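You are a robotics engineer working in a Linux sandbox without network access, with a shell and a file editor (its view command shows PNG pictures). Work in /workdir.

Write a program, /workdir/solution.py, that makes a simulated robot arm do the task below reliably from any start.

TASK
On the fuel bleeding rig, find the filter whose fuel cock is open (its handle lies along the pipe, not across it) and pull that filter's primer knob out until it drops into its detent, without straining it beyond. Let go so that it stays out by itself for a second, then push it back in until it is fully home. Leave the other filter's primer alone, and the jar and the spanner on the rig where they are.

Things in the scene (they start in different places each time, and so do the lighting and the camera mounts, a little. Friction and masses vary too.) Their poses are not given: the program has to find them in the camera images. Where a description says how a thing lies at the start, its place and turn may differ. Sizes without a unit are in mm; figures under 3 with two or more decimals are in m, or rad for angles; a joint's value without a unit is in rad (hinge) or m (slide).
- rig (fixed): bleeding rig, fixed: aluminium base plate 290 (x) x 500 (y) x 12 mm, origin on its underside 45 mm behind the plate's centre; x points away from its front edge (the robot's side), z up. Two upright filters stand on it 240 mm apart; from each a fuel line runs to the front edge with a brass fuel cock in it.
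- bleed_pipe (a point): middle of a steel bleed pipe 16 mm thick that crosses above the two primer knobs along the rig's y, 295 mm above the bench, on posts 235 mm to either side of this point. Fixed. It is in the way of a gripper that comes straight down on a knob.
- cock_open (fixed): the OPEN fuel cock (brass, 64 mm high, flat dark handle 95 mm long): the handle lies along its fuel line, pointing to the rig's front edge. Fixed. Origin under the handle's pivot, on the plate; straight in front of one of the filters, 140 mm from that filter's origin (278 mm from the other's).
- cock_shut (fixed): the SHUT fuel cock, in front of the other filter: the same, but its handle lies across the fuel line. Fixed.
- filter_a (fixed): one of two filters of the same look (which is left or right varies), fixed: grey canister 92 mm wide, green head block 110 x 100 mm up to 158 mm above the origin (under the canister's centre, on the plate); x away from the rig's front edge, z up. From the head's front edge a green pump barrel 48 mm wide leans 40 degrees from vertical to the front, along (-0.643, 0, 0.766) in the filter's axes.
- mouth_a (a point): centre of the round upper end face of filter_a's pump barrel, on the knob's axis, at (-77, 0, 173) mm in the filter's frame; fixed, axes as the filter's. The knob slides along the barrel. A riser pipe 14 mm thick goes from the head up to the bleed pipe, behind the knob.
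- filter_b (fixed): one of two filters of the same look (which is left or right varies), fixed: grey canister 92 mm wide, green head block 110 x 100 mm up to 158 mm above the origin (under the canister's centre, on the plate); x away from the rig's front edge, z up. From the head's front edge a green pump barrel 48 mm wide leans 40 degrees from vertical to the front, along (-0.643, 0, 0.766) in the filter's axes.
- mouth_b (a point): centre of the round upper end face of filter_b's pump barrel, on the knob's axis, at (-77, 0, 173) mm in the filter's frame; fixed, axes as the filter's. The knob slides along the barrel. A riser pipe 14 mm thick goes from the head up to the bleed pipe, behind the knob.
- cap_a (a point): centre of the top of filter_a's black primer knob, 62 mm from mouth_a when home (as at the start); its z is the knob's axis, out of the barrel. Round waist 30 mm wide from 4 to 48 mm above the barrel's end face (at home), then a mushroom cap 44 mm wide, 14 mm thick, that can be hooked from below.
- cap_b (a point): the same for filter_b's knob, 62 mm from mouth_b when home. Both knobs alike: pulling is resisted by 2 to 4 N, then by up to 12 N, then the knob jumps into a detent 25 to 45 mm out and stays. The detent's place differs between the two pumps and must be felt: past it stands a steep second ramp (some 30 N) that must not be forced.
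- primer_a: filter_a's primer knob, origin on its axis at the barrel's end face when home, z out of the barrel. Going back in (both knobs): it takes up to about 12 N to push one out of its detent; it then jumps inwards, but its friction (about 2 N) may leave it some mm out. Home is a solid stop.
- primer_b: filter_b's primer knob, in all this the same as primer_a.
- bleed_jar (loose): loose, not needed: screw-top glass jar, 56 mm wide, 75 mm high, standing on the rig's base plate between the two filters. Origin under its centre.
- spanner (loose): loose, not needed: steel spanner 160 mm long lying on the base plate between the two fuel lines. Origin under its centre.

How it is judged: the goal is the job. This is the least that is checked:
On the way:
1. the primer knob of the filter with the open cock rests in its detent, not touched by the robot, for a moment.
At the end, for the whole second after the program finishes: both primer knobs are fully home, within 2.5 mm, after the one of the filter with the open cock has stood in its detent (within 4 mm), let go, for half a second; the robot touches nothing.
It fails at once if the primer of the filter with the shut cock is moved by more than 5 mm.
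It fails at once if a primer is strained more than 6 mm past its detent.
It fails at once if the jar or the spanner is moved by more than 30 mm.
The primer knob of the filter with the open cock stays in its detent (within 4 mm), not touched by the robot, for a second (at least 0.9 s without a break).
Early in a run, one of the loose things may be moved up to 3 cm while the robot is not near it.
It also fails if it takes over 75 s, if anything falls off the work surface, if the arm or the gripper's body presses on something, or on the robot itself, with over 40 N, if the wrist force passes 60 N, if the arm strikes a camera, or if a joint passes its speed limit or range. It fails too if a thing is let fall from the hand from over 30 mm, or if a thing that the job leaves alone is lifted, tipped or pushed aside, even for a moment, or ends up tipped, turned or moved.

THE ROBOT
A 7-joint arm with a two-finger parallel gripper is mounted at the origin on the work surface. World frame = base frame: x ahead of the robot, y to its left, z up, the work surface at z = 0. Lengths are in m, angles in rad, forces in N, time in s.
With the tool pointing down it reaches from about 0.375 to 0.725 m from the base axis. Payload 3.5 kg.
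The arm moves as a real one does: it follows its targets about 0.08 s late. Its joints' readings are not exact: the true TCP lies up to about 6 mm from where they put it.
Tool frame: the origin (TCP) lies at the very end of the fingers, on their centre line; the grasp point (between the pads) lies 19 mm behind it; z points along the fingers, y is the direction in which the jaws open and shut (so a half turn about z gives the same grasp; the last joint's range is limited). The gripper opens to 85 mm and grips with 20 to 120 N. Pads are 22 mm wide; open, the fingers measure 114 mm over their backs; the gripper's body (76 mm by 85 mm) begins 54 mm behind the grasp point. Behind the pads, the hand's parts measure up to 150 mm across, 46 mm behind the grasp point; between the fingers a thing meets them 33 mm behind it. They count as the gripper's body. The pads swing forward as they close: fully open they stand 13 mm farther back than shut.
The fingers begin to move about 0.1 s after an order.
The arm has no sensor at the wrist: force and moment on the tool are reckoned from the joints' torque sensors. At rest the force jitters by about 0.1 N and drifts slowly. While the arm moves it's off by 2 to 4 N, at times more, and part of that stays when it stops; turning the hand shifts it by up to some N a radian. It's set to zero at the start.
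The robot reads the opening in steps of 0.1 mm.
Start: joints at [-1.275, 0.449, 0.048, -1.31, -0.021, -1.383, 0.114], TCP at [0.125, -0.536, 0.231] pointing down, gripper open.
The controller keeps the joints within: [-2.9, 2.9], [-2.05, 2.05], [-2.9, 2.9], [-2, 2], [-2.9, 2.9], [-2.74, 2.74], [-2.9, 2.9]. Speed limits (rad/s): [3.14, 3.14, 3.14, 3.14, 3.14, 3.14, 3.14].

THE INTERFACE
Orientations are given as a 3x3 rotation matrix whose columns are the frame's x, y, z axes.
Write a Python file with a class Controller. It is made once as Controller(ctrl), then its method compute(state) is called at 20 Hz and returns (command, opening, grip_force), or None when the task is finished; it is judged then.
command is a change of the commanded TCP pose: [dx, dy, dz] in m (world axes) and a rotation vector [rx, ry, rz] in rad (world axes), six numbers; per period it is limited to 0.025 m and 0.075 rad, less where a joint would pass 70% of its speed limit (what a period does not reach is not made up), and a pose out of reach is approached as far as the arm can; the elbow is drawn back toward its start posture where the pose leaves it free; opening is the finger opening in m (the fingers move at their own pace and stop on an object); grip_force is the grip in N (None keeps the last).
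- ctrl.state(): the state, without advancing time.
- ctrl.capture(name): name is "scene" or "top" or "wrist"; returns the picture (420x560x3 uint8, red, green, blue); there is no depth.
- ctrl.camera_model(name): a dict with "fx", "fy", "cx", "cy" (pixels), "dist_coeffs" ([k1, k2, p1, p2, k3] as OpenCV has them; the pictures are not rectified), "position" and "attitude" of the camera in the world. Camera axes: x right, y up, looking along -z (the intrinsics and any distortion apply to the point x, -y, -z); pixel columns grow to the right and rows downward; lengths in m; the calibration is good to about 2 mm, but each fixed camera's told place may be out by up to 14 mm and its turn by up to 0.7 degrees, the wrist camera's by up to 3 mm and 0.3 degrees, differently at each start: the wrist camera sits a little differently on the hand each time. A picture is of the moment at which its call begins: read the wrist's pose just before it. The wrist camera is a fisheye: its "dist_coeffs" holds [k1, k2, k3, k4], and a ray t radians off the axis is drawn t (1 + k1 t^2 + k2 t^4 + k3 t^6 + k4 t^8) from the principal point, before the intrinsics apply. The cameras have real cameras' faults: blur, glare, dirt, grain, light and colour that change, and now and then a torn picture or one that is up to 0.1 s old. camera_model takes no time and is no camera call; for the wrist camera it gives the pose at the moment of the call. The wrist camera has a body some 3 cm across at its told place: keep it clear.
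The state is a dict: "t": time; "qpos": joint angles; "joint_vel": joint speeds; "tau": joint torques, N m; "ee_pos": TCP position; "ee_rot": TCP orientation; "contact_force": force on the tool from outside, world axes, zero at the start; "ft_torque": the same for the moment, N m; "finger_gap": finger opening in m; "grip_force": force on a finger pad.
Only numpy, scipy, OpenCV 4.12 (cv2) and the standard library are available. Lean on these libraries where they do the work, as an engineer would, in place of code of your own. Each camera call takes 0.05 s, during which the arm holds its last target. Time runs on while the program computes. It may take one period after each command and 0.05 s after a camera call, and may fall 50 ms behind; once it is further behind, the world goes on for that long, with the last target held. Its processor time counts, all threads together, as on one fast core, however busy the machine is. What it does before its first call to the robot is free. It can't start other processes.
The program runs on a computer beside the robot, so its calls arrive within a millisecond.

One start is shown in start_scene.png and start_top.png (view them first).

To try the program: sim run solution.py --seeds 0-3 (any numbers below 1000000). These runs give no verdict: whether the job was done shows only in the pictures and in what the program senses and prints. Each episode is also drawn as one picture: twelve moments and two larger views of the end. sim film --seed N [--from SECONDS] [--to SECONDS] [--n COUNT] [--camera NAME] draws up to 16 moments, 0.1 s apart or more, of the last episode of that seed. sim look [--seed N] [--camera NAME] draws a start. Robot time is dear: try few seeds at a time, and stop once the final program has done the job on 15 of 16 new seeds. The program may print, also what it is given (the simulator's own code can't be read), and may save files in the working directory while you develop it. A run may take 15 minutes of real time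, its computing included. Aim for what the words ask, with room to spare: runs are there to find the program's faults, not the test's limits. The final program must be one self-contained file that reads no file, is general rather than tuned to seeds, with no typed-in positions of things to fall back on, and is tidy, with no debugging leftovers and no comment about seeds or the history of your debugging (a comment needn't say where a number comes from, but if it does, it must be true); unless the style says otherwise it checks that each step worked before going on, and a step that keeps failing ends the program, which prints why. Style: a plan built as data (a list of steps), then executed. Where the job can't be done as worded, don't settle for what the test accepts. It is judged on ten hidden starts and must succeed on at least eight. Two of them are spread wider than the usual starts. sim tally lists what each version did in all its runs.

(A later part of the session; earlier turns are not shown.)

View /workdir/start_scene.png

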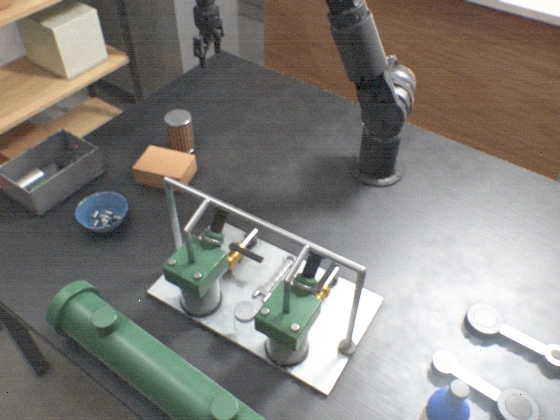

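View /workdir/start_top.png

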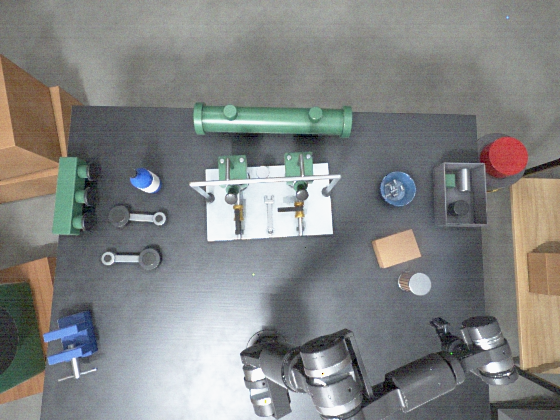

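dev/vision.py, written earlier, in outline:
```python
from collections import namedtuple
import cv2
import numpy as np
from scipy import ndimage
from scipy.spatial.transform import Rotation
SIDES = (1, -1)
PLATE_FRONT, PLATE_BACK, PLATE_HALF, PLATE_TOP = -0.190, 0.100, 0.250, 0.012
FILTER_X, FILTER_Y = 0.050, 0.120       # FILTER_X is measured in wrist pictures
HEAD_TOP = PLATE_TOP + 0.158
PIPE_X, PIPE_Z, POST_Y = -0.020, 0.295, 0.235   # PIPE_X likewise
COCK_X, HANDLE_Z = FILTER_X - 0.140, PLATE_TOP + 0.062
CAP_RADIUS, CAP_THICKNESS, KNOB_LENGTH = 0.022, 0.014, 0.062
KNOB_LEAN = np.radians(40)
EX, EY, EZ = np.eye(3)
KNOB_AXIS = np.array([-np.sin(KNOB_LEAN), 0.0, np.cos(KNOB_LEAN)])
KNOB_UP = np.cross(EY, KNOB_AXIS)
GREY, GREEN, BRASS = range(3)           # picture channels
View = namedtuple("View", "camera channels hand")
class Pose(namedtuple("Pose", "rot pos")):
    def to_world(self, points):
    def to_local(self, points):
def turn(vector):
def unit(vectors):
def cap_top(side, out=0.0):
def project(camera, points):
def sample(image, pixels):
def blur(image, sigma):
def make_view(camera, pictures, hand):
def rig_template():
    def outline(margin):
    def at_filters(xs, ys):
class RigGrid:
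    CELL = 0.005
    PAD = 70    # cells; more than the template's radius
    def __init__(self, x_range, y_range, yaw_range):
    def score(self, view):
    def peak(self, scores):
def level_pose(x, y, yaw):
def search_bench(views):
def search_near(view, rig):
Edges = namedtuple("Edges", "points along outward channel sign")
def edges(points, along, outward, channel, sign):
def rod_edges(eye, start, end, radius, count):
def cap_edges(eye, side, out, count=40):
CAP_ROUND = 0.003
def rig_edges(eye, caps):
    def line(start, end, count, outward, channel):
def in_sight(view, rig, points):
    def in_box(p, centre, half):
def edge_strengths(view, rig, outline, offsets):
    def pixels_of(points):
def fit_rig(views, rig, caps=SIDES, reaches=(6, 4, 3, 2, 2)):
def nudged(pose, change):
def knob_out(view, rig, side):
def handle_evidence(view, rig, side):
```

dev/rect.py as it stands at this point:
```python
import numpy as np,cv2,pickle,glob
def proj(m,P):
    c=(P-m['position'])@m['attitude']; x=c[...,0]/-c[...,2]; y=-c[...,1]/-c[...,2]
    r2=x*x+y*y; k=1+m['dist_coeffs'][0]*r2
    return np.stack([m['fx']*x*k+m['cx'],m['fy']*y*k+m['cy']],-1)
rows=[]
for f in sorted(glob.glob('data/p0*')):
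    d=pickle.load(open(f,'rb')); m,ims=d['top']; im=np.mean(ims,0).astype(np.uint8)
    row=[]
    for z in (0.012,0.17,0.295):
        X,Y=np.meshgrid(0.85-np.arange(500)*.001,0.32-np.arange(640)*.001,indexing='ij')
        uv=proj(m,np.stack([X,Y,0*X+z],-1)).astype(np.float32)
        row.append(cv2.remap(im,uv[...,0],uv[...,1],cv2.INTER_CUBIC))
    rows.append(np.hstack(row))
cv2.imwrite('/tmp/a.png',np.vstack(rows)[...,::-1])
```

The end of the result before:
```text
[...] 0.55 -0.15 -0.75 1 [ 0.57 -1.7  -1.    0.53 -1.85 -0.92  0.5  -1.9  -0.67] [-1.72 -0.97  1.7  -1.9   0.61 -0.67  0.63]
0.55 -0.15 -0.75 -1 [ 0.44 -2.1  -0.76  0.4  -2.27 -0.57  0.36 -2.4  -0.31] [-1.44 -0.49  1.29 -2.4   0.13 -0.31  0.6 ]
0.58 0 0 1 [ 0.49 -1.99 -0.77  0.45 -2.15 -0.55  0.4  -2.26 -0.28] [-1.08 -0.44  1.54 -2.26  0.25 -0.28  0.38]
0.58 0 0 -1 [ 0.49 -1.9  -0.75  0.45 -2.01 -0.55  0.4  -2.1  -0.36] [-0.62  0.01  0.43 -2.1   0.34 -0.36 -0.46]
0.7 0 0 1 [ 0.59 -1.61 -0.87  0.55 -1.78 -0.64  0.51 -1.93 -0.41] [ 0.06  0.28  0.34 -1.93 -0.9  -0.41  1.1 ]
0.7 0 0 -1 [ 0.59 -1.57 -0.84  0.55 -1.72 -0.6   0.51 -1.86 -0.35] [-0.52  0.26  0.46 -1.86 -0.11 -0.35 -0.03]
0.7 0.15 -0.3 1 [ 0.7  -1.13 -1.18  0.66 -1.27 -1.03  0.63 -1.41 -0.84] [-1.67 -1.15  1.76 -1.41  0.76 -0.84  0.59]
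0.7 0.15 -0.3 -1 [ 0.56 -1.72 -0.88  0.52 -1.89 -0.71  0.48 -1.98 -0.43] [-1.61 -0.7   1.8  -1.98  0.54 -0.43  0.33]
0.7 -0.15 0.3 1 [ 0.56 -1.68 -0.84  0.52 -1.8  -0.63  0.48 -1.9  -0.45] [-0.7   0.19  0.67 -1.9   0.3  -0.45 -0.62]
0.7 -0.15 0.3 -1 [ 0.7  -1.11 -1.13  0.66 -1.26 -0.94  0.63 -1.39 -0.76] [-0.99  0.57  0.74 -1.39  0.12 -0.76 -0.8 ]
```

```bash
cd /workdir; cat > dev/ns.py <<'E'
exec(open('dev/ik.py').read().split('qs=ik')[0])
import pickle,glob
log,shots,r=pickle.load(open(sorted(glob.glob('data/p1*'))[0],'rb'))
np.set_printoptions(precision=3,suppress=True,linewidth=200)
for a,b in zip(log[::4],log[4::4]):
    q=(a['qpos']+b['qpos'])/2;J=fk(q)[2];n=np.linalg.svd(J)[2][-1];n*=np.sign(n[2])
    print('%.2f'%a['t'],q,'n',n,'dn %.4f'%(n@(b['qpos']-a['qpos'])/(b['t']-a['t'])),'g %.3f'%(n@(q0-q)), 'g3 %.3f'%(n[2]*(q0-q)[2]))
E
python3 dev/ns.py
```

```text
0.00 [-1.273  0.442  0.05  -1.312 -0.019 -1.383  0.115] n [-0.493 -0.147  0.74  -0.177 -0.316  0.015  0.237] dn -0.0004 g -0.002 g3 -0.002
0.46 [-1.256  0.409  0.053 -1.309 -0.022 -1.396  0.117] n [-0.505 -0.146  0.744 -0.175 -0.298  0.013  0.225] dn -0.0141 g -0.000 g3 -0.003
0.66 [-1.222  0.35   0.06  -1.294 -0.028 -1.423  0.123] n [-0.527 -0.144  0.75  -0.171 -0.264  0.011  0.201] dn -0.0140 g 0.004 g3 -0.009
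0.86 [-1.183  0.291  0.073 -1.266 -0.038 -1.453  0.131] n [-0.549 -0.141  0.753 -0.167 -0.229  0.008  0.174] dn -0.0296 g 0.010 g3 -0.019
1.06 [-1.153  0.252  0.084 -1.234 -0.048 -1.478  0.138] n [-0.565 -0.139  0.754 -0.164 -0.204  0.007  0.155] dn -0.0220 g 0.018 g3 -0.027
1.26 [-1.141  0.239  0.087 -1.218 -0.053 -1.489  0.141] n [-0.57  -0.138  0.755 -0.163 -0.196  0.006  0.148] dn -0.0148 g 0.023 g3 -0.030
1.46 [-1.137  0.238  0.085 -1.216 -0.053 -1.491  0.141] n [-0.57  -0.139  0.755 -0.163 -0.196  0.006  0.147] dn -0.0280 g 0.027 g3 -0.028
1.66 [-1.134  0.236  0.08  -1.217 -0.052 -1.489  0.139] n [-0.57  -0.139  0.754 -0.163 -0.195  0.006  0.146] dn -0.0317 g 0.033 g3 -0.024
1.86 [-1.114  0.219  0.081 -1.236 -0.048 -1.479  0.136] n [-0.581 -0.138  0.752 -0.16  -0.182  0.006  0.139] dn -0.0303 g 0.042 g3 -0.024
2.06 [-1.071  0.181  0.093 -1.276 -0.043 -1.458  0.13 ] n [-0.604 -0.134  0.746 -0.154 -0.149  0.006  0.119] dn -0.0388 g 0.055 g3 -0.033
2.26 [-1.014  0.134  0.111 -1.322 -0.038 -1.431  0.125] n [-0.631 -0.129  0.737 -0.147 -0.108  0.006  0.092] dn -0.0515 g 0.073 g3 -0.047
2.46 [-0.949  0.088  0.135 -1.365 -0.034 -1.401  0.122] n [-0.656 -0.125  0.726 -0.139 -0.065  0.005  0.064] dn -0.0775 g 0.096 g3 -0.063
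2.66 [-0.879  0.052  0.163 -1.396 -0.033 -1.373  0.121] n [-0.674 -0.122  0.714 -0.132 -0.029  0.005  0.039] dn -0.1025 g 0.124 g3 -0.082
2.86 [-0.812  0.029  0.189 -1.415 -0.035 -1.347  0.121] n [-0.686 -0.12   0.706 -0.127 -0.005  0.005  0.022] dn -0.1119 g 0.153 g3 -0.100
3.06 [-0.756  0.018  0.208 -1.423 -0.041 -1.326  0.121] n [-0.691 -0.12   0.702 -0.125  0.007  0.005  0.014] dn -0.1197 g 0.180 g3 -0.112
3.26 [-0.714  0.015  0.215 -1.424 -0.047 -1.313  0.121] n [-0.692 -0.119  0.701 -0.125  0.011  0.005  0.012] dn -0.1153 g 0.205 g3 -0.117
3.46 [-0.688  0.016  0.206 -1.422 -0.049 -1.308  0.121] n [-0.691 -0.12   0.701 -0.125  0.009  0.005  0.013] dn -0.1260 g 0.229 g3 -0.111
3.66 [-0.671  0.019  0.19  -1.419 -0.05  -1.308  0.121] n [-0.69  -0.12   0.703 -0.125  0.004  0.005  0.015] dn -0.1185 g 0.252 g3 -0.099
3.86 [-0.655  0.02   0.173 -1.419 -0.048 -1.307  0.115] n [-0.689 -0.12   0.703 -0.126  0.001  0.004  0.015] dn -0.1079 g 0.274 g3 -0.088
4.06 [-0.629  0.001  0.161 -1.442 -0.035 -1.304  0.087] n [-0.698 -0.119  0.696 -0.121  0.019  0.004  0.001] dn -0.1090 g 0.303 g3 -0.078
4.26 [-0.584 -0.044  0.155 -1.494 -0.008 -1.301  0.032] n [-0.715 -0.116  0.677 -0.111  0.061  0.001 -0.035] dn -0.1116 g 0.340 g3 -0.072
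4.46 [-0.525 -0.098  0.154 -1.556  0.024 -1.3   -0.036] n [-0.733 -0.112  0.65  -0.098  0.111 -0.003 -0.081] dn -0.1298 g 0.378 g3 -0.069
4.66 [-0.455 -0.151  0.158 -1.616  0.056 -1.301 -0.102] n [-0.745 -0.107  0.621 -0.086  0.156 -0.009 -0.126] dn -0.1418 g 0.414 g3 -0.068
4.86 [-0.379 -0.193  0.166 -1.664  0.083 -1.304 -0.154] n [-0.752 -0.105  0.596 -0.077  0.188 -0.016 -0.161] dn -0.1693 g 0.447 g3 -0.071
5.06 [-0.309 -0.22   0.174 -1.697  0.101 -1.307 -0.189] n [-0.755 -0.104  0.58  -0.071  0.207 -0.02  -0.184] dn -0.1715 g 0.481 g3 -0.073
5.26 [-0.256 -0.231  0.174 -1.714  0.109 -1.308 -0.204] n [-0.757 -0.103  0.573 -0.069  0.214 -0.023 -0.194] dn -0.1590 g 0.514 g3 -0.072
5.46 [-0.224 -0.232  0.16  -1.718  0.106 -1.309 -0.203] n [-0.757 -0.1    0.573 -0.069  0.213 -0.022 -0.195] dn -0.1689 g 0.548 g3 -0.064
5.66 [-0.199 -0.229  0.138 -1.717  0.099 -1.309 -0.196] n [-0.758 -0.097  0.575 -0.069  0.208 -0.021 -0.193] dn -0.1198 g 0.587 g3 -0.052
5.96 [-0.179 -0.222  0.106 -1.722  0.098 -1.288 -0.216] n [-0.757 -0.092  0.58  -0.071  0.203 -0.022 -0.19 ] dn -0.1276 g 0.621 g3 -0.033
6.16 [-0.179 -0.202  0.031 -1.746  0.123 -1.218 -0.308] n [-0.754 -0.084  0.593 -0.073  0.188 -0.026 -0.179] dn -0.1179 g 0.652 g3 0.010
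6.36 [-0.202 -0.161 -0.072 -1.774  0.182 -1.123 -0.458] n [-0.747 -0.079  0.618 -0.08   0.153 -0.033 -0.151] dn -0.0311 g 0.682 g3 0.074
6.56 [-0.231 -0.117 -0.147 -1.786  0.246 -1.055 -0.591] n [-0.739 -0.084  0.642 -0.087  0.109 -0.034 -0.115] dn -0.0019 g 0.710 g3 0.125
6.76 [-0.244 -0.099 -0.172 -1.788  0.275 -1.032 -0.645] n [-0.735 -0.088  0.652 -0.091  0.088 -0.032 -0.098] dn 0.0133 g 0.721 g3 0.144
6.96 [-0.247 -0.098 -0.172 -1.79   0.279 -1.03  -0.649] n [-0.735 -0.088  0.653 -0.091  0.087 -0.032 -0.097] dn 0.0118 g 0.718 g3 0.144
7.26 [-0.247 -0.111 -0.181 -1.813  0.311 -0.998 -0.683] n [-0.738 -0.083  0.645 -0.087  0.103 -0.04  -0.112] dn 0.0145 g 0.708 g3 0.148
7.46 [-0.247 -0.143 -0.221 -1.867  0.395 -0.924 -0.776] n [-0.745 -0.066  0.622 -0.076  0.143 -0.063 -0.153] dn -0.0003 g 0.685 g3 0.167
7.66 [-0.247 -0.164 -0.256 -1.905  0.46  -0.873 -0.849] n [-0.748 -0.052  0.603 -0.068  0.172 -0.084 -0.182] dn -0.0008 g 0.665 g3 0.183
7.86 [-0.245 -0.167 -0.262 -1.91   0.473 -0.866 -0.861] n [-0.748 -0.049  0.6   -0.067  0.176 -0.087 -0.186] dn -0.0043 g 0.664 g3 0.186
8.06 [-0.241 -0.157 -0.262 -1.914  0.483 -0.85  -0.868] n [-0.747 -0.054  0.608 -0.069  0.165 -0.084 -0.176] dn -0.0087 g 0.675 g3 0.189
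8.36 [-0.231 -0.111 -0.26  -1.927  0.519 -0.794 -0.896] n [-0.739 -0.076  0.639 -0.082  0.111 -0.065 -0.126] dn -0.0240 g 0.726 g3 0.197
8.56 [-0.22  -0.063 -0.254 -1.938  0.556 -0.742 -0.926] n [-0.727 -0.097  0.667 -0.096  0.05  -0.04  -0.07 ] dn -0.0099 g 0.783 g3 0.201
8.76 [-0.218 -0.051 -0.252 -1.94   0.566 -0.729 -0.934] n [-0.722 -0.102  0.673 -0.099  0.033 -0.034 -0.055] dn -0.0007 g 0.797 g3 0.202
8.96 [-0.22  -0.048 -0.251 -1.936  0.549 -0.735 -0.915] n [-0.722 -0.103  0.674 -0.1    0.03  -0.032 -0.052] dn 0.0059 g 0.798 g3 0.201
9.26 [-0.213 -0.03  -0.227 -1.899  0.461 -0.785 -0.814] n [-0.714 -0.11   0.683 -0.105  0.008 -0.018 -0.031] dn 0.0113 g 0.809 g3 0.188
9.46 [-0.201 -0.002 -0.195 -1.845  0.354 -0.858 -0.696] n [-0.701 -0.119  0.694 -0.113 -0.024 -0.005  0.   ] dn 0.0138 g 0.819 g3 0.168
9.66 [-0.196  0.011 -0.183 -1.822  0.316 -0.889 -0.658] n [-0.695 -0.123  0.698 -0.116 -0.036 -0.     0.013] dn 0.0027 g 0.821 g3 0.161
```

```bash
cd /workdir; cat > dev/probe2_body.py <<'E'
import pickle,time
SH=np.array([0,0,.248])
def hand_rot(rig,tilt):
    z=np.array([np.sin(tilt),0,-np.cos(tilt)]); return rig.rot@np.column_stack([np.cross(-EY,z),-EY,z])
class Controller:
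    def __init__(s,c): s.c=c; s.g=s.run(); s.log=[]; s.shots=[]; s.op=.085; s.gf=20; s.tag='';s.fn='/workdir/data/p2_%d.pkl'%time.time_ns(); s.T=None
    def save(s): pickle.dump((s.log,s.shots,s.rig,s.side),open(s.fn,'wb'))
    def compute(s,st):
        s.st=st
        if s.T is None: s.T=Pose(st['ee_rot'],st['ee_pos'])
        s.log.append(dict(st,tag=s.tag,T=s.T.pos))
        try:
            d=next(s.g); s.T=nudged(s.T,d); return d,s.op,s.gf
        except StopIteration: s.save(); return None
    def wait(s,t):
        for _ in range(int(t*20)): yield np.zeros(6)
    def move(s,p,R,v=.25,w=.8,settle=.4):
        rv=Rotation.from_matrix(R@s.T.rot.T).as_rotvec(); d=p-s.T.pos
        n=int(max(np.linalg.norm(d)/v,np.linalg.norm(rv)/w,.5)*1.9*20)
        u=np.linspace(0,1,n+1); u=u**3*(10-15*u+6*u*u)
        for du in np.diff(u): yield np.r_[d*du,rv*du]
        yield from s.wait(settle)
        print(s.st['t'],'err',s.st['ee_pos']-p,Rotation.from_matrix(R@s.st['ee_rot'].T).as_rotvec(),'q',s.st['qpos'])
    def view(s,n='wrist'):
        ims=[s.c.capture(n)]; st=s.c.state(); cam=s.c.camera_model(n); ims+=[s.c.capture(n) for _ in range(2)]
        s.shots.append((st,cam,ims)); return make_view(cam,ims,Pose(st['ee_rot'],st['ee_pos']))
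    def run(s):
        np.set_printoptions(precision=4,suppress=True)
        rig,q=search_bench([s.view('top'),s.view('scene')]); print(rig.pos,q)
        yield from s.move(s.T.pos*[1,1,0]+[0,0,.38],s.T.rot,settle=0)
        yield from s.move(rig.to_world(np.array([-.13,0,.37])),hand_rot(rig,.3),v=.35,settle=.6)
        v=s.view(); rig,q=fit_rig([v],search_near(v,rig)); e=[handle_evidence(v,rig,k) for k in SIDES]; side=SIDES[np.argmax(e)]; print(rig.pos,q,e)
        c=rig.to_world(cap_top(side,-.007))
        for tilt in np.arange(.55,.19,-.025):
            if np.linalg.norm(c-.30*hand_rot(rig,tilt)[:,2]-SH)>.47: break
        print('tilt',tilt)
        R=hand_rot(rig,tilt); ax=rig.rot@KNOB_AXIS
        yield from s.move(c+.02*R[:,2]+.06*ax,R,settle=.8)
        v=s.view(); rig,q=fit_rig([v],rig);print(rig.pos,q,knob_out(v,rig,side)); s.rig=rig;s.side=side
        R=hand_rot(rig,tilt); ax=rig.rot@KNOB_AXIS;c=rig.to_world(cap_top(side,-.007))
        s.tag='appr'; yield from s.move(c+.02*R[:,2],R,v=.06,settle=1.2)
        v=s.view(); print(fit_rig([v],rig)[0].pos,knob_out(v,rig,side))
        s.tag='close'; s.op=0.;yield from s.wait(2)
        s.tag='firm'; s.gf=50;yield from s.wait(1); s.save()
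        f0=[l['contact_force'] for l in s.log if l['tag']=='appr'][-1]
        s.tag='pull'; n=0
        while n<200 and -(s.st['contact_force']-f0)@ax<(19 if n>0 else 99):
            n+=1; yield np.r_[ax*.00025,0,0,0]
        s.tag='hold'; yield from s.wait(.5)
        s.tag='open'; s.op=.085; yield from s.wait(1.5)
        v=s.view(); r2=fit_rig([v],rig,caps=())[0];print(r2.pos,knob_out(v,r2,side)); s.save()
        s.tag='close2'; s.op=0.;yield from s.wait(1.5)
        s.tag='push'; m=0
        while m<n+30 and (s.st['contact_force']-f0)@ax<(22):
            m+=2; yield np.r_[-ax*.0005,0,0,0]
        s.tag='hold2'; yield from s.wait(.5)
        s.tag='open2'; s.op=.085; yield from s.wait(1)
        v=s.view(); r2=fit_rig([v],rig,caps=())[0];print(r2.pos,knob_out(v,r2,side))
E
cat dev/vision.py dev/probe2_body.py > dev/probe2.py; sim run dev/probe2.py --seeds 2
cat > dev/plot.py <<'E'
import sys; sys.path.insert(0,'dev')
from vision import *
import __main__,pickle,glob
def plot(f):
    log,shots,rig,side=load(f)
    i0=[i for i,l in enumerate(log) if l['tag'] in('appr','close_in')][0]; L=log[i0:]
    B=rig.rot@np.column_stack([KNOB_AXIS,EY,KNOB_UP])
    j=[i for i,l in enumerate(L) if l['tag'] in('appr','close_in')][-1]
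    t=np.array([l['t'] for l in L]);F=(np.array([l['contact_force'] for l in L])-L[j]['contact_force'])@B
    P=(np.array([l['ee_pos'] for l in L])-L[j]['T'])@B*1e3;T=(np.array([l['T'] for l in L])-L[j]['T'])@B*1e3
    W=1800;I=np.full((900,W,3),255,np.uint8);X=((t-t[0])/(t[-1]-t[0])*(W-50)+40).astype(int)
    def panel(y0,lo,hi,step,cur):
        Y=lambda v:(y0+290-(np.clip(v,lo,hi)-lo)/(hi-lo)*280).astype(int)
        for g in np.arange(lo,hi+1e-6,step):
            y=int(Y(np.array(g)));cv2.line(I,(40,y),(W,y),(220,220,220));cv2.putText(I,'%g'%g,(2,y+4),0,.4,(0,0,0))
        for v,c in cur: cv2.polylines(I,[np.stack([X,Y(v)],1).astype(np.int32)],False,c,1,cv2.LINE_AA)
    cs=[(0,0,255),(0,160,0),(255,0,0)]
    panel(0,-25,25,5,list(zip(F.T,cs)));panel(300,-5,55,5,[(P[:,0],cs[0]),(T[:,0],(0,0,0)),(np.array([l['finger_gap'] for l in L])*1e3,(200,0,200)),(T[:,1],cs[1]),(T[:,2],cs[2])]);panel(600,-4,4,1,list(zip((P-T).T,cs)))
    for i in range(1,len(L)):
        if L[i]['tag']!=L[i-1]['tag']: cv2.line(I,(X[i],0),(X[i],900),(150,150,150));cv2.putText(I,'%s %.1f'%(L[i]['tag'],t[i]),(X[i],12+12*(i%2)),0,.4,(0,0,0))
    return I
def load(f):
    class U(pickle.Unpickler):
        def find_class(s,m,n): return Pose if n=='Pose' else super().find_class(m,n)
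    log,shots,rig,side=U(open(f,'rb')).load(); return log,shots,Pose(*rig),side
if __name__=='__main__':
    cv2.imwrite('/tmp/a.png',np.vstack([plot(f) for f in sys.argv[1:]]))
E
ls -la data
```

```text
seed 2: ran (29.91 s, 0.36 s of it while the program computed)
  peaks (forces smoothed over 0.04 s; joint_speed as a share of its limit): {'wrist_N': 23.89, 'joint_speed': 0.22}
  printed:
    [ 0.5961 -0.0073  0.    ] 4.77667760848999
    1.7583 err [-0.0014  0.0001  0.0021] [ 0.0047 -0.003  -0.0009] q [-1.3062  0.4388  0.1167 -0.9105 -0.0505 -1.7912  0.1292]
    5.9083 err [-0.0015 -0.0005  0.0012] [0.0046 0.0012 0.0006] q [-0.2034 -0.0405  0.2414 -1.5689  0.0359 -1.3126 -0.1044]
    [ 0.5923 -0.0154 -0.0022] 0.6996336996336996 [0.5303414463996887, -0.39413511753082275]
    tilt 0.3999999999999999
    8.1083 err [-0.0014 -0.0005  0.0012] [0.0044 0.0014 0.0011] q [ 0.2029 -0.006   0.1438 -1.9094 -0.107  -0.8463  0.2523]
    [ 0.5902 -0.0145 -0.001 ] 0.6515151515151515 (np.float64(-8.673617379884035e-18), 0.75)
    11.2583 err [-0.0014 -0.0005  0.0013] [0.0044 0.0014 0.001 ] q [ 0.3621  0.1546 -0.0363 -1.8641 -0.101  -0.731   0.239 ]
    [ 0.5897 -0.0138 -0.001 ] (np.float64(-8.673617379884035e-18), 0.725)
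    [ 0.59   -0.0137 -0.0014] (np.float64(0.02699999999999997), 0.7)
    [ 0.5898 -0.0138 -0.0014] (np.float64(-8.673617379884035e-18), 0.725)
seed 2 drawn, picture: /workdir/pics/film_4_2.png
1 run
total 28728
drwxr-xr-x 2 agent agent     4096 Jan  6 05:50 .
drwxr-xr-x 6 agent agent     4096 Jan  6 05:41 ..
-rw-r--r-- 1 agent agent  3529977 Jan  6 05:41 p0_1799214060130980204.pkl
-rw-r--r-- 1 agent agent  3529977 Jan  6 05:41 p0_1799214061356035600.pkl
-rw-r--r-- 1 agent agent  7168741 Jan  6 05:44 p1_1799214275516236569.pkl
-rw-r--r-- 1 agent agent 15172560 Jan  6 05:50 p2_1799214601840914014.pkl
```

```bash
cd /workdir; python3 dev/plot.py data/p2*
```

View /tmp/a.png

View /workdir/pics/film_4_2.png

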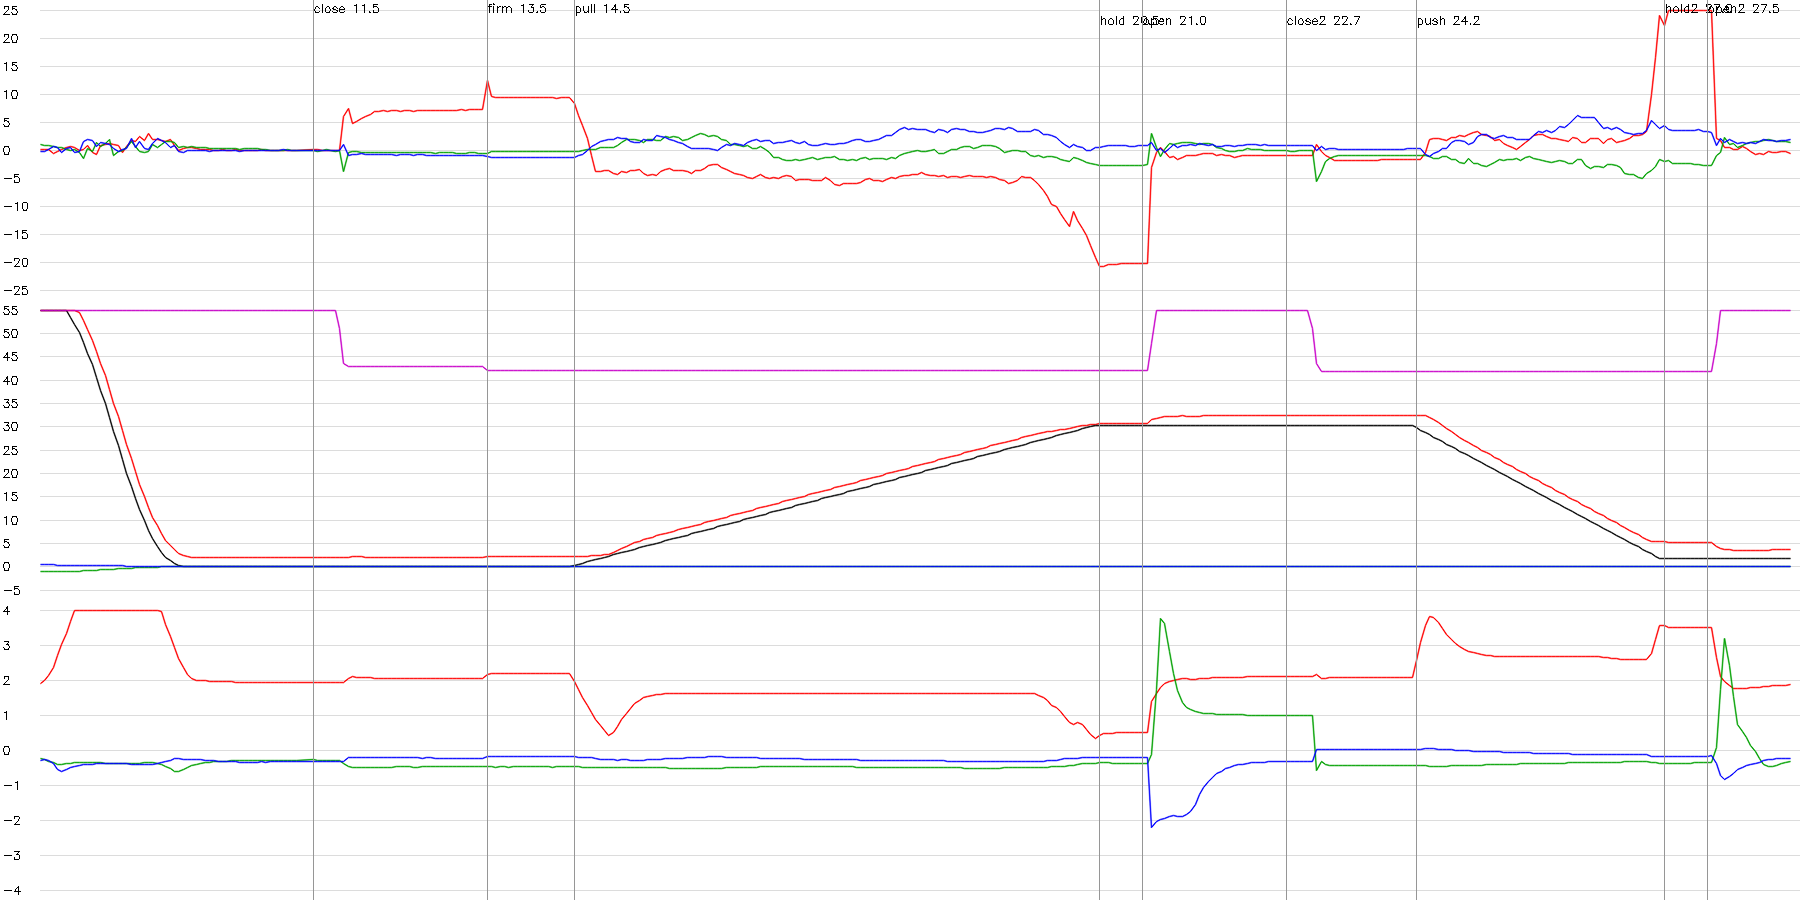

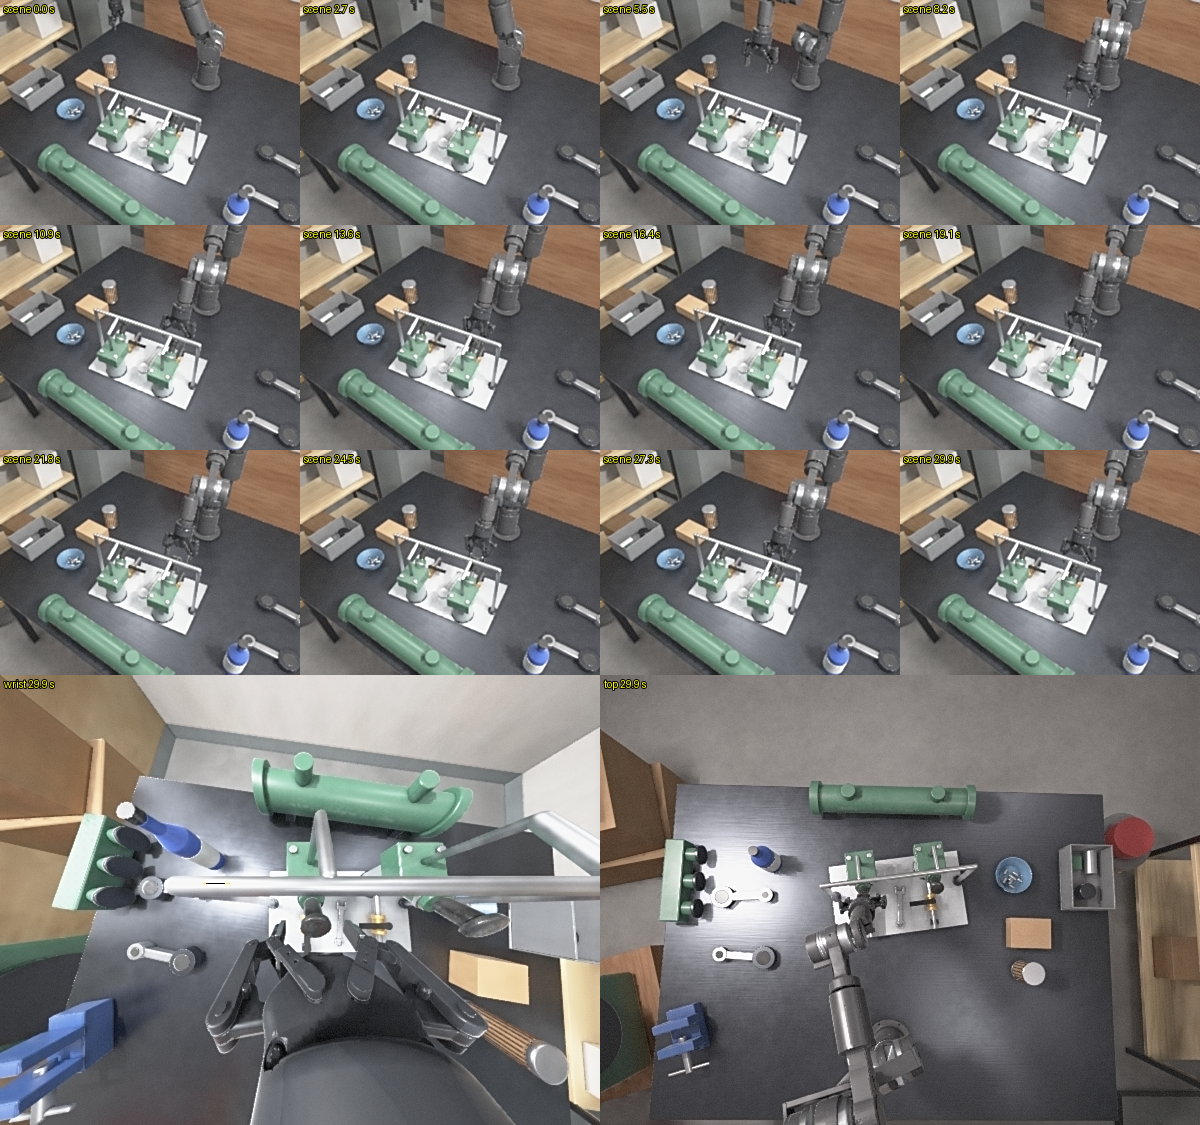

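```bash
cd /workdir; python3 - <<'E'
s=open('dev/probe2_body.py').read()
a=s.index("        s.tag='pull'; n=0"); 
s=s[:a]+'''        F=lambda:-(s.st['contact_force']-f0)@ax
        s.tag='fast'
        for _ in range(40): yield np.r_[ax*.0005,0,0,0]
        n=.02
        for lim in (16,21,27):
            s.tag='pull'
            while n<.052 and F()<lim:
                n+=.0001; yield np.r_[ax*.0001,0,0,0]
            s.tag='hold'; yield from s.wait(.3); s.save()
            s.tag='back'
            for _ in range(80):
                n-=.00015; yield np.r_[-ax*.00015,0,0,0]
            s.save()
'''
open('dev/probe3_body.py','w').write(s.replace('p2_','p3_'))
E
cat dev/vision.py dev/probe3_body.py > dev/probe3.py; sim run dev/probe3.py --seeds 2;  python3 dev/plot.py data/p3*
```

View /tmp/a.png

```text
seed 2: ran (56.11 s, 0.36 s of it while the program computed)
  peaks (forces smoothed over 0.04 s; joint_speed as a share of its limit): {'wrist_N': 26.86, 'joint_speed': 0.22}
  printed:
    [ 0.5961 -0.0073  0.    ] 4.77667760848999
    1.7583 err [-0.0014  0.0001  0.0021] [ 0.0047 -0.003  -0.0009] q [-1.3062  0.4388  0.1167 -0.9105 -0.0505 -1.7912  0.1292]
    5.9083 err [-0.0015 -0.0005  0.0012] [0.0046 0.0012 0.0006] q [-0.2034 -0.0405  0.2414 -1.5689  0.0359 -1.3126 -0.1044]
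    [ 0.5923 -0.0154 -0.0022] 0.6996336996336996 [0.5303414463996887, -0.39413511753082275]
    tilt 0.3999999999999999
    8.1083 err [-0.0014 -0.0005  0.0012] [0.0044 0.0014 0.0011] q [ 0.2029 -0.006   0.1438 -1.9094 -0.107  -0.8463  0.2523]
    [ 0.5902 -0.0145 -0.001 ] 0.6515151515151515 (np.float64(-8.673617379884035e-18), 0.75)
    11.2583 err [-0.0014 -0.0005  0.0013] [0.0044 0.0014 0.001 ] q [ 0.3621  0.1546 -0.0363 -1.8641 -0.101  -0.731   0.239 ]
    [ 0.5897 -0.0138 -0.001 ] (np.float64(-8.673617379884035e-18), 0.725)
seed 2 drawn, picture: /workdir/pics/film_5_2.png
1 run
```

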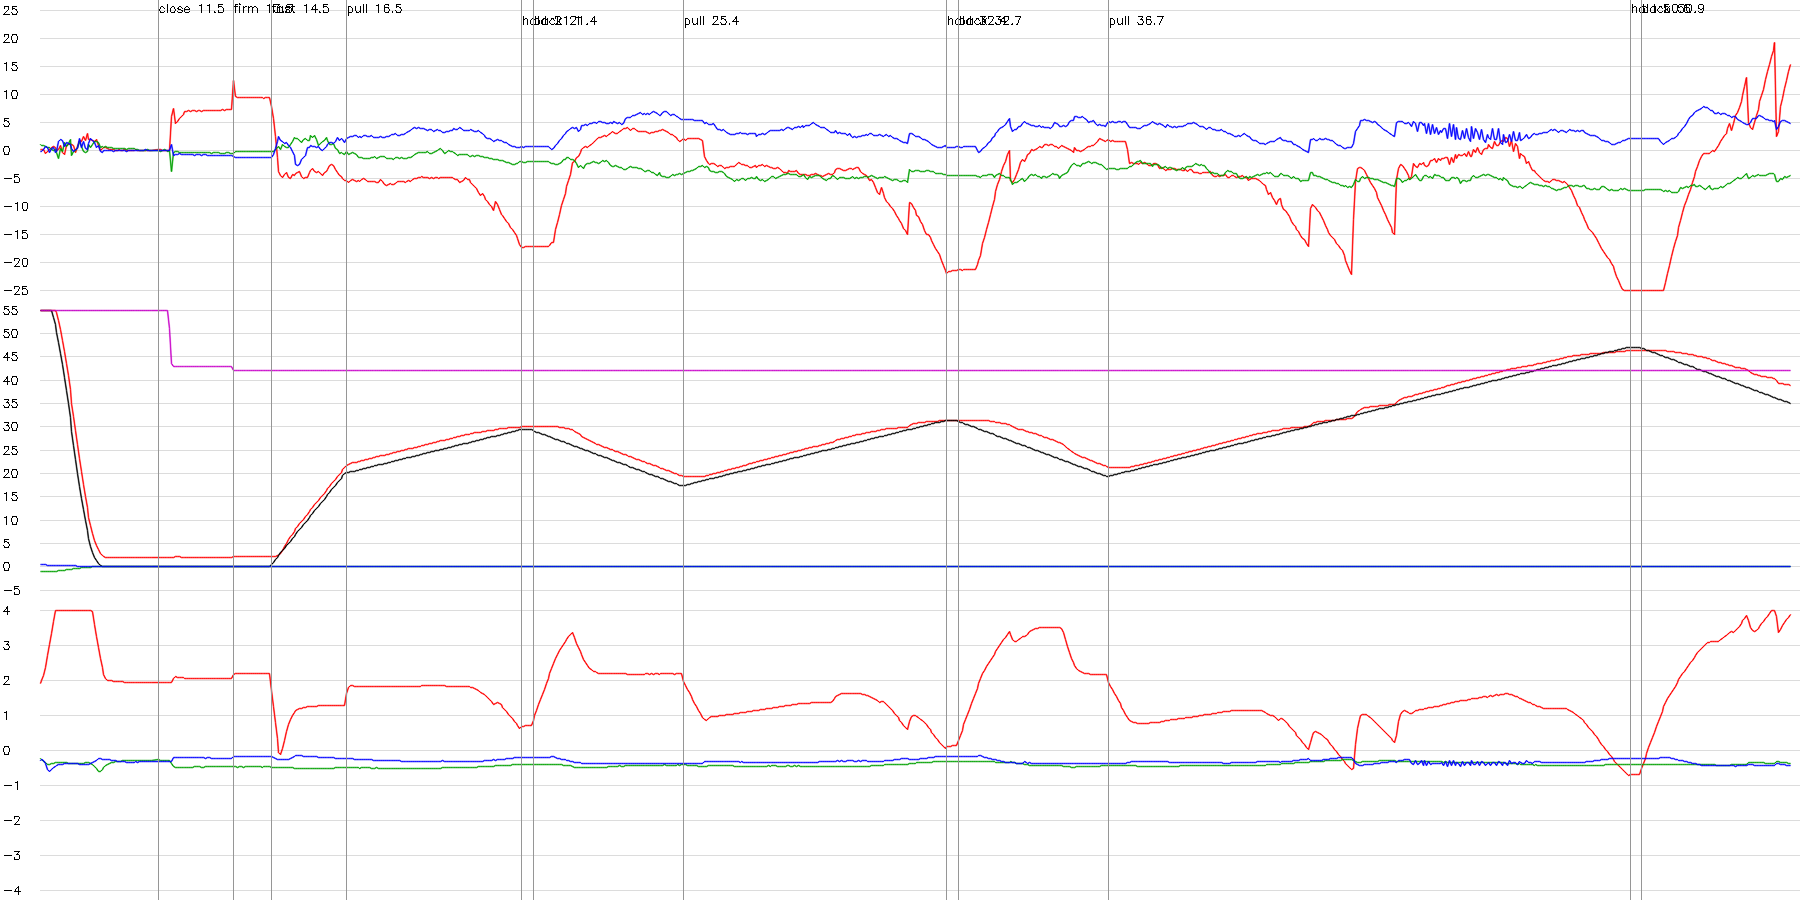

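```bash
cd /workdir; python3 - <<'E'
s=open('dev/probe2_body.py').read()
a=s.index("        s.tag='pull'; n=0"); 
s=s[:a]+'''        F=lambda:-(s.st['contact_force']-f0)@ax
        n=0
        for v,g in ((.0005,50),(.001,50),(.0005,25),(.0005,100)):
            s.tag='pull%g/%d'%(v*2e4,g); s.gf=g
            while n<.0435:
                d=v if n<.040 else .00025
                n+=d; yield np.r_[ax*d,0,0,0]
            s.tag='hold'; yield from s.wait(.3); s.save()
            if g==100:
                for _ in range(6): n-=.00025; yield np.r_[-ax*.00025,0,0,0]
                s.tag='open'; s.op=.085; yield from s.wait(1.2)
                w=s.view(); r2=fit_rig([w],rig,caps=())[0];print(r2.pos,knob_out(w,r2,side)); s.save()
                s.tag='close2'; s.op=0.;s.gf=40;yield from s.wait(1.2)
            s.tag='back'
            while n>.016:
                n-=v; yield np.r_[-ax*v,0,0,0]
            s.save()
'''
open('dev/probe4_body.py','w').write(s.replace('p2_','p4_'))
E
cat dev/vision.py dev/probe4_body.py > dev/probe4.py; sim run dev/probe4.py --seeds 2 | tail -n 4;  python3 dev/plot.py data/p4*
```

View /tmp/a.png

```text
    [ 0.5897 -0.0138 -0.001 ] (np.float64(-8.673617379884035e-18), 0.725)
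    [ 0.5898 -0.0137 -0.001 ] (np.float64(0.041999999999999954), 0.7)
seed 2 drawn, picture: /workdir/pics/film_6_2.png
1 run
```

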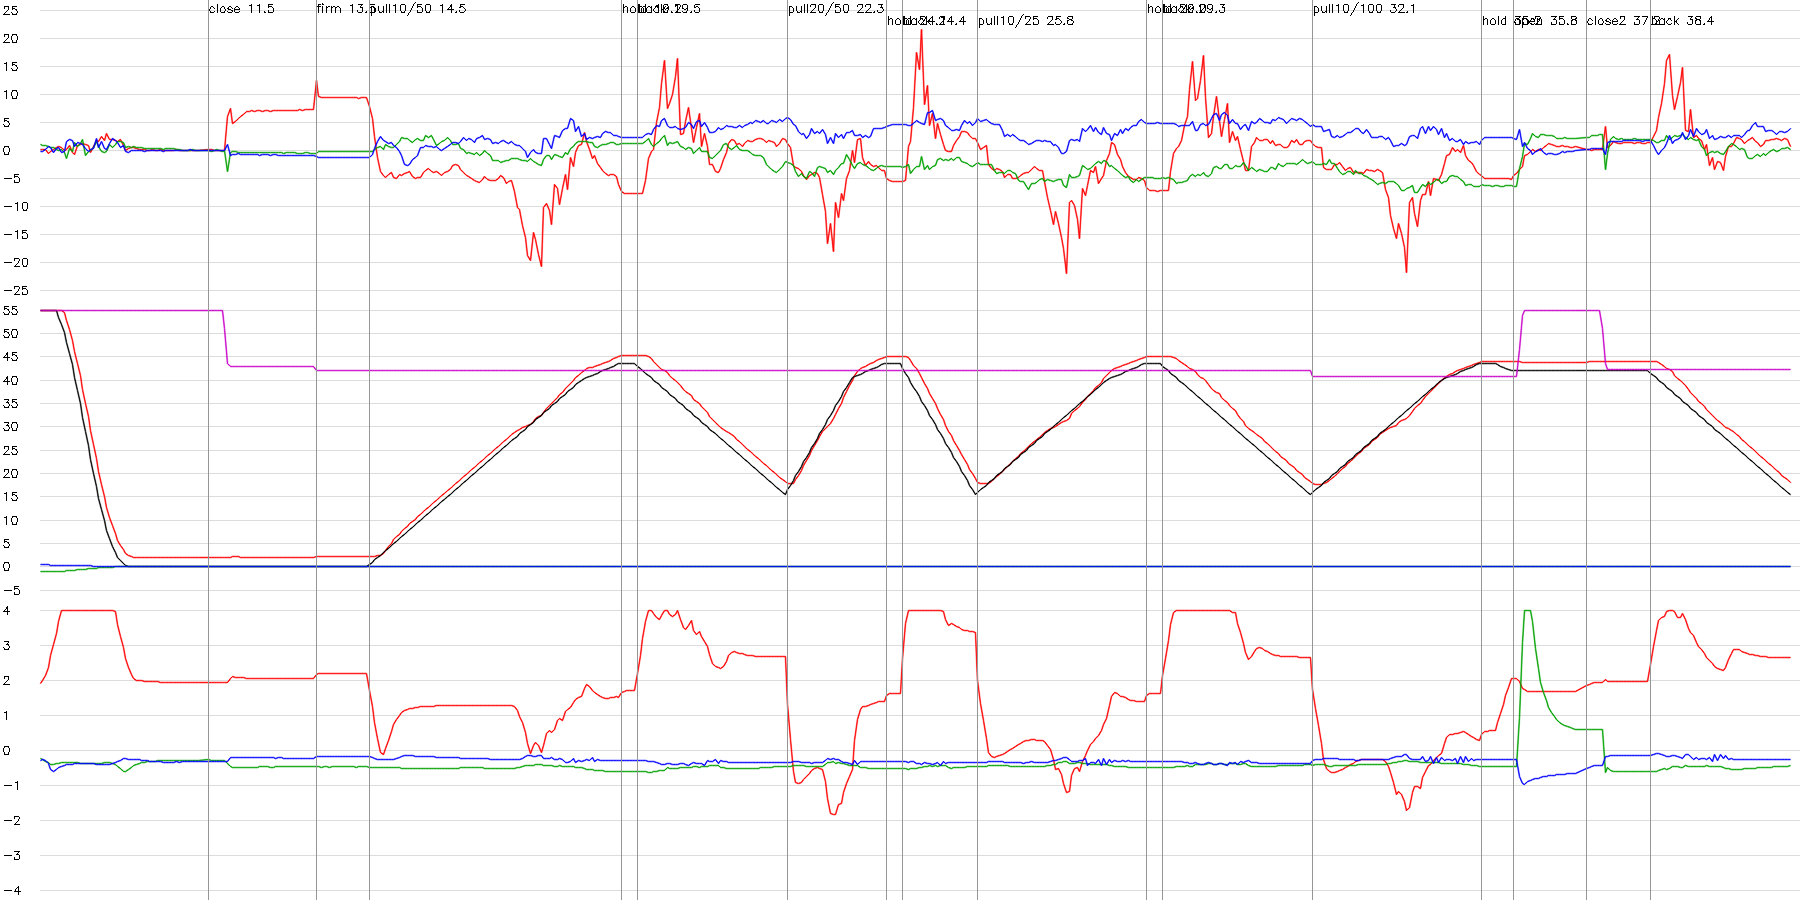

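```bash
cd /workdir; cat > dev/ik2.py <<'E'
exec(open('dev/ik.py').read().split('qs=ik')[0])
def ik3(p,R,q3):
    q=np.array([np.arctan2(p[1],p[0])-q3,0,q3,-1.8,0,-.9,0]);m=[0,1,3,4,5,6]
    for _ in range(25):
        a,B,J=fk(q); e=np.r_[p-a,Rotation.from_matrix(R@B.T).as_rotvec()]; d=np.linalg.lstsq(J[:,m],e,rcond=1e-4)[0]; q[m]+=d*min(1,.3/(abs(d).max()+1e-9))
    return q
for r in(.47,.50,.53,.58):
  for rel in(-.5,-.25,0,.25,.5):
    row=[]
    for side in SIDES:
      rig=level_pose(r,0,rel)
      for t in(.12,.2,.3,.45):
        R=toolR(rel,t);p=rig.to_world(cap_top(side,.04))+.02*R[:,2]
        row.append('%.3f/%.2f'%(np.linalg.norm(p-.3207*R[:,2]-off[0]),ik3(p,R,.05)[3]))
      row.append('|')
    print(r,'%5.2f'%rel,*row)
E
python3 dev/ik2.py
```

```text
0.47 -0.50 0.546/-1.64 0.532/-1.70 0.514/-1.78 0.487/-1.90 | 0.436/-2.00 0.418/-2.06 0.395/-2.14 0.359/-2.27 |
0.47 -0.25 0.511/-1.76 0.494/-1.83 0.472/-1.92 0.438/-2.05 | 0.453/-1.94 0.434/-2.00 0.408/-2.08 0.368/-2.21 |
0.47  0.00 0.479/-1.86 0.460/-1.93 0.435/-2.02 0.396/-2.16 | 0.479/-1.85 0.460/-1.91 0.435/-1.98 0.396/-2.08 |
0.47  0.25 0.453/-1.94 0.434/-2.00 0.408/-2.08 0.368/-2.21 | 0.511/-1.74 0.494/-1.79 0.472/-1.85 0.438/-1.93 |
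0.47  0.50 0.436/-1.98 0.418/-2.03 0.395/-2.10 0.359/-2.19 | 0.546/-1.61 0.532/-1.65 0.514/-1.70 0.487/-1.77 |
0.5 -0.50 0.569/-1.56 0.555/-1.62 0.536/-1.71 0.508/-1.83 | 0.457/-1.93 0.439/-2.00 0.415/-2.08 0.378/-2.22 |
0.5 -0.25 0.533/-1.68 0.516/-1.76 0.493/-1.85 0.458/-1.99 | 0.475/-1.87 0.454/-1.94 0.428/-2.02 0.387/-2.15 |
0.5  0.00 0.501/-1.79 0.481/-1.86 0.455/-1.95 0.416/-2.10 | 0.501/-1.78 0.481/-1.84 0.455/-1.92 0.416/-2.03 |
0.5  0.25 0.475/-1.87 0.454/-1.94 0.428/-2.02 0.387/-2.15 | 0.533/-1.66 0.516/-1.72 0.493/-1.78 0.458/-1.87 |
0.5  0.50 0.457/-1.92 0.439/-1.97 0.415/-2.04 0.378/-2.14 | 0.569/-1.53 0.555/-1.57 0.536/-1.63 0.508/-1.70 |
0.53 -0.50 0.593/-1.47 0.578/-1.54 0.559/-1.63 0.529/-1.76 | 0.479/-1.86 0.460/-1.93 0.436/-2.02 0.398/-2.16 |
0.53 -0.25 0.557/-1.60 0.538/-1.68 0.515/-1.77 0.479/-1.92 | 0.497/-1.80 0.476/-1.87 0.449/-1.96 0.408/-2.09 |
0.53  0.00 0.524/-1.71 0.503/-1.79 0.477/-1.88 0.436/-2.03 | 0.524/-1.70 0.503/-1.77 0.477/-1.85 0.436/-1.97 |
0.53  0.25 0.497/-1.80 0.476/-1.87 0.449/-1.95 0.408/-2.09 | 0.557/-1.58 0.538/-1.64 0.515/-1.71 0.479/-1.81 |
0.53  0.50 0.479/-1.85 0.460/-1.90 0.436/-1.97 0.398/-2.07 | 0.593/-1.44 0.578/-1.49 0.559/-1.55 0.529/-1.63 |
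0.58 -0.50 0.634/-1.30 0.618/-1.38 0.598/-1.48 0.567/-1.62 | 0.518/-1.73 0.498/-1.81 0.473/-1.90 0.434/-2.05 |
0.58 -0.25 0.596/-1.45 0.577/-1.53 0.553/-1.64 0.516/-1.79 | 0.536/-1.67 0.514/-1.74 0.487/-1.84 0.444/-1.99 |
0.58  0.00 0.563/-1.57 0.542/-1.66 0.515/-1.76 0.473/-1.92 | 0.563/-1.56 0.542/-1.64 0.515/-1.73 0.473/-1.86 |
0.58  0.25 0.536/-1.67 0.514/-1.74 0.487/-1.83 0.444/-1.97 | 0.596/-1.43 0.577/-1.50 0.553/-1.58 0.516/-1.69 |
0.58  0.50 0.518/-1.72 0.498/-1.78 0.473/-1.86 0.434/-1.96 | 0.634/-1.28 0.618/-1.33 0.598/-1.40 0.567/-1.49 |
```

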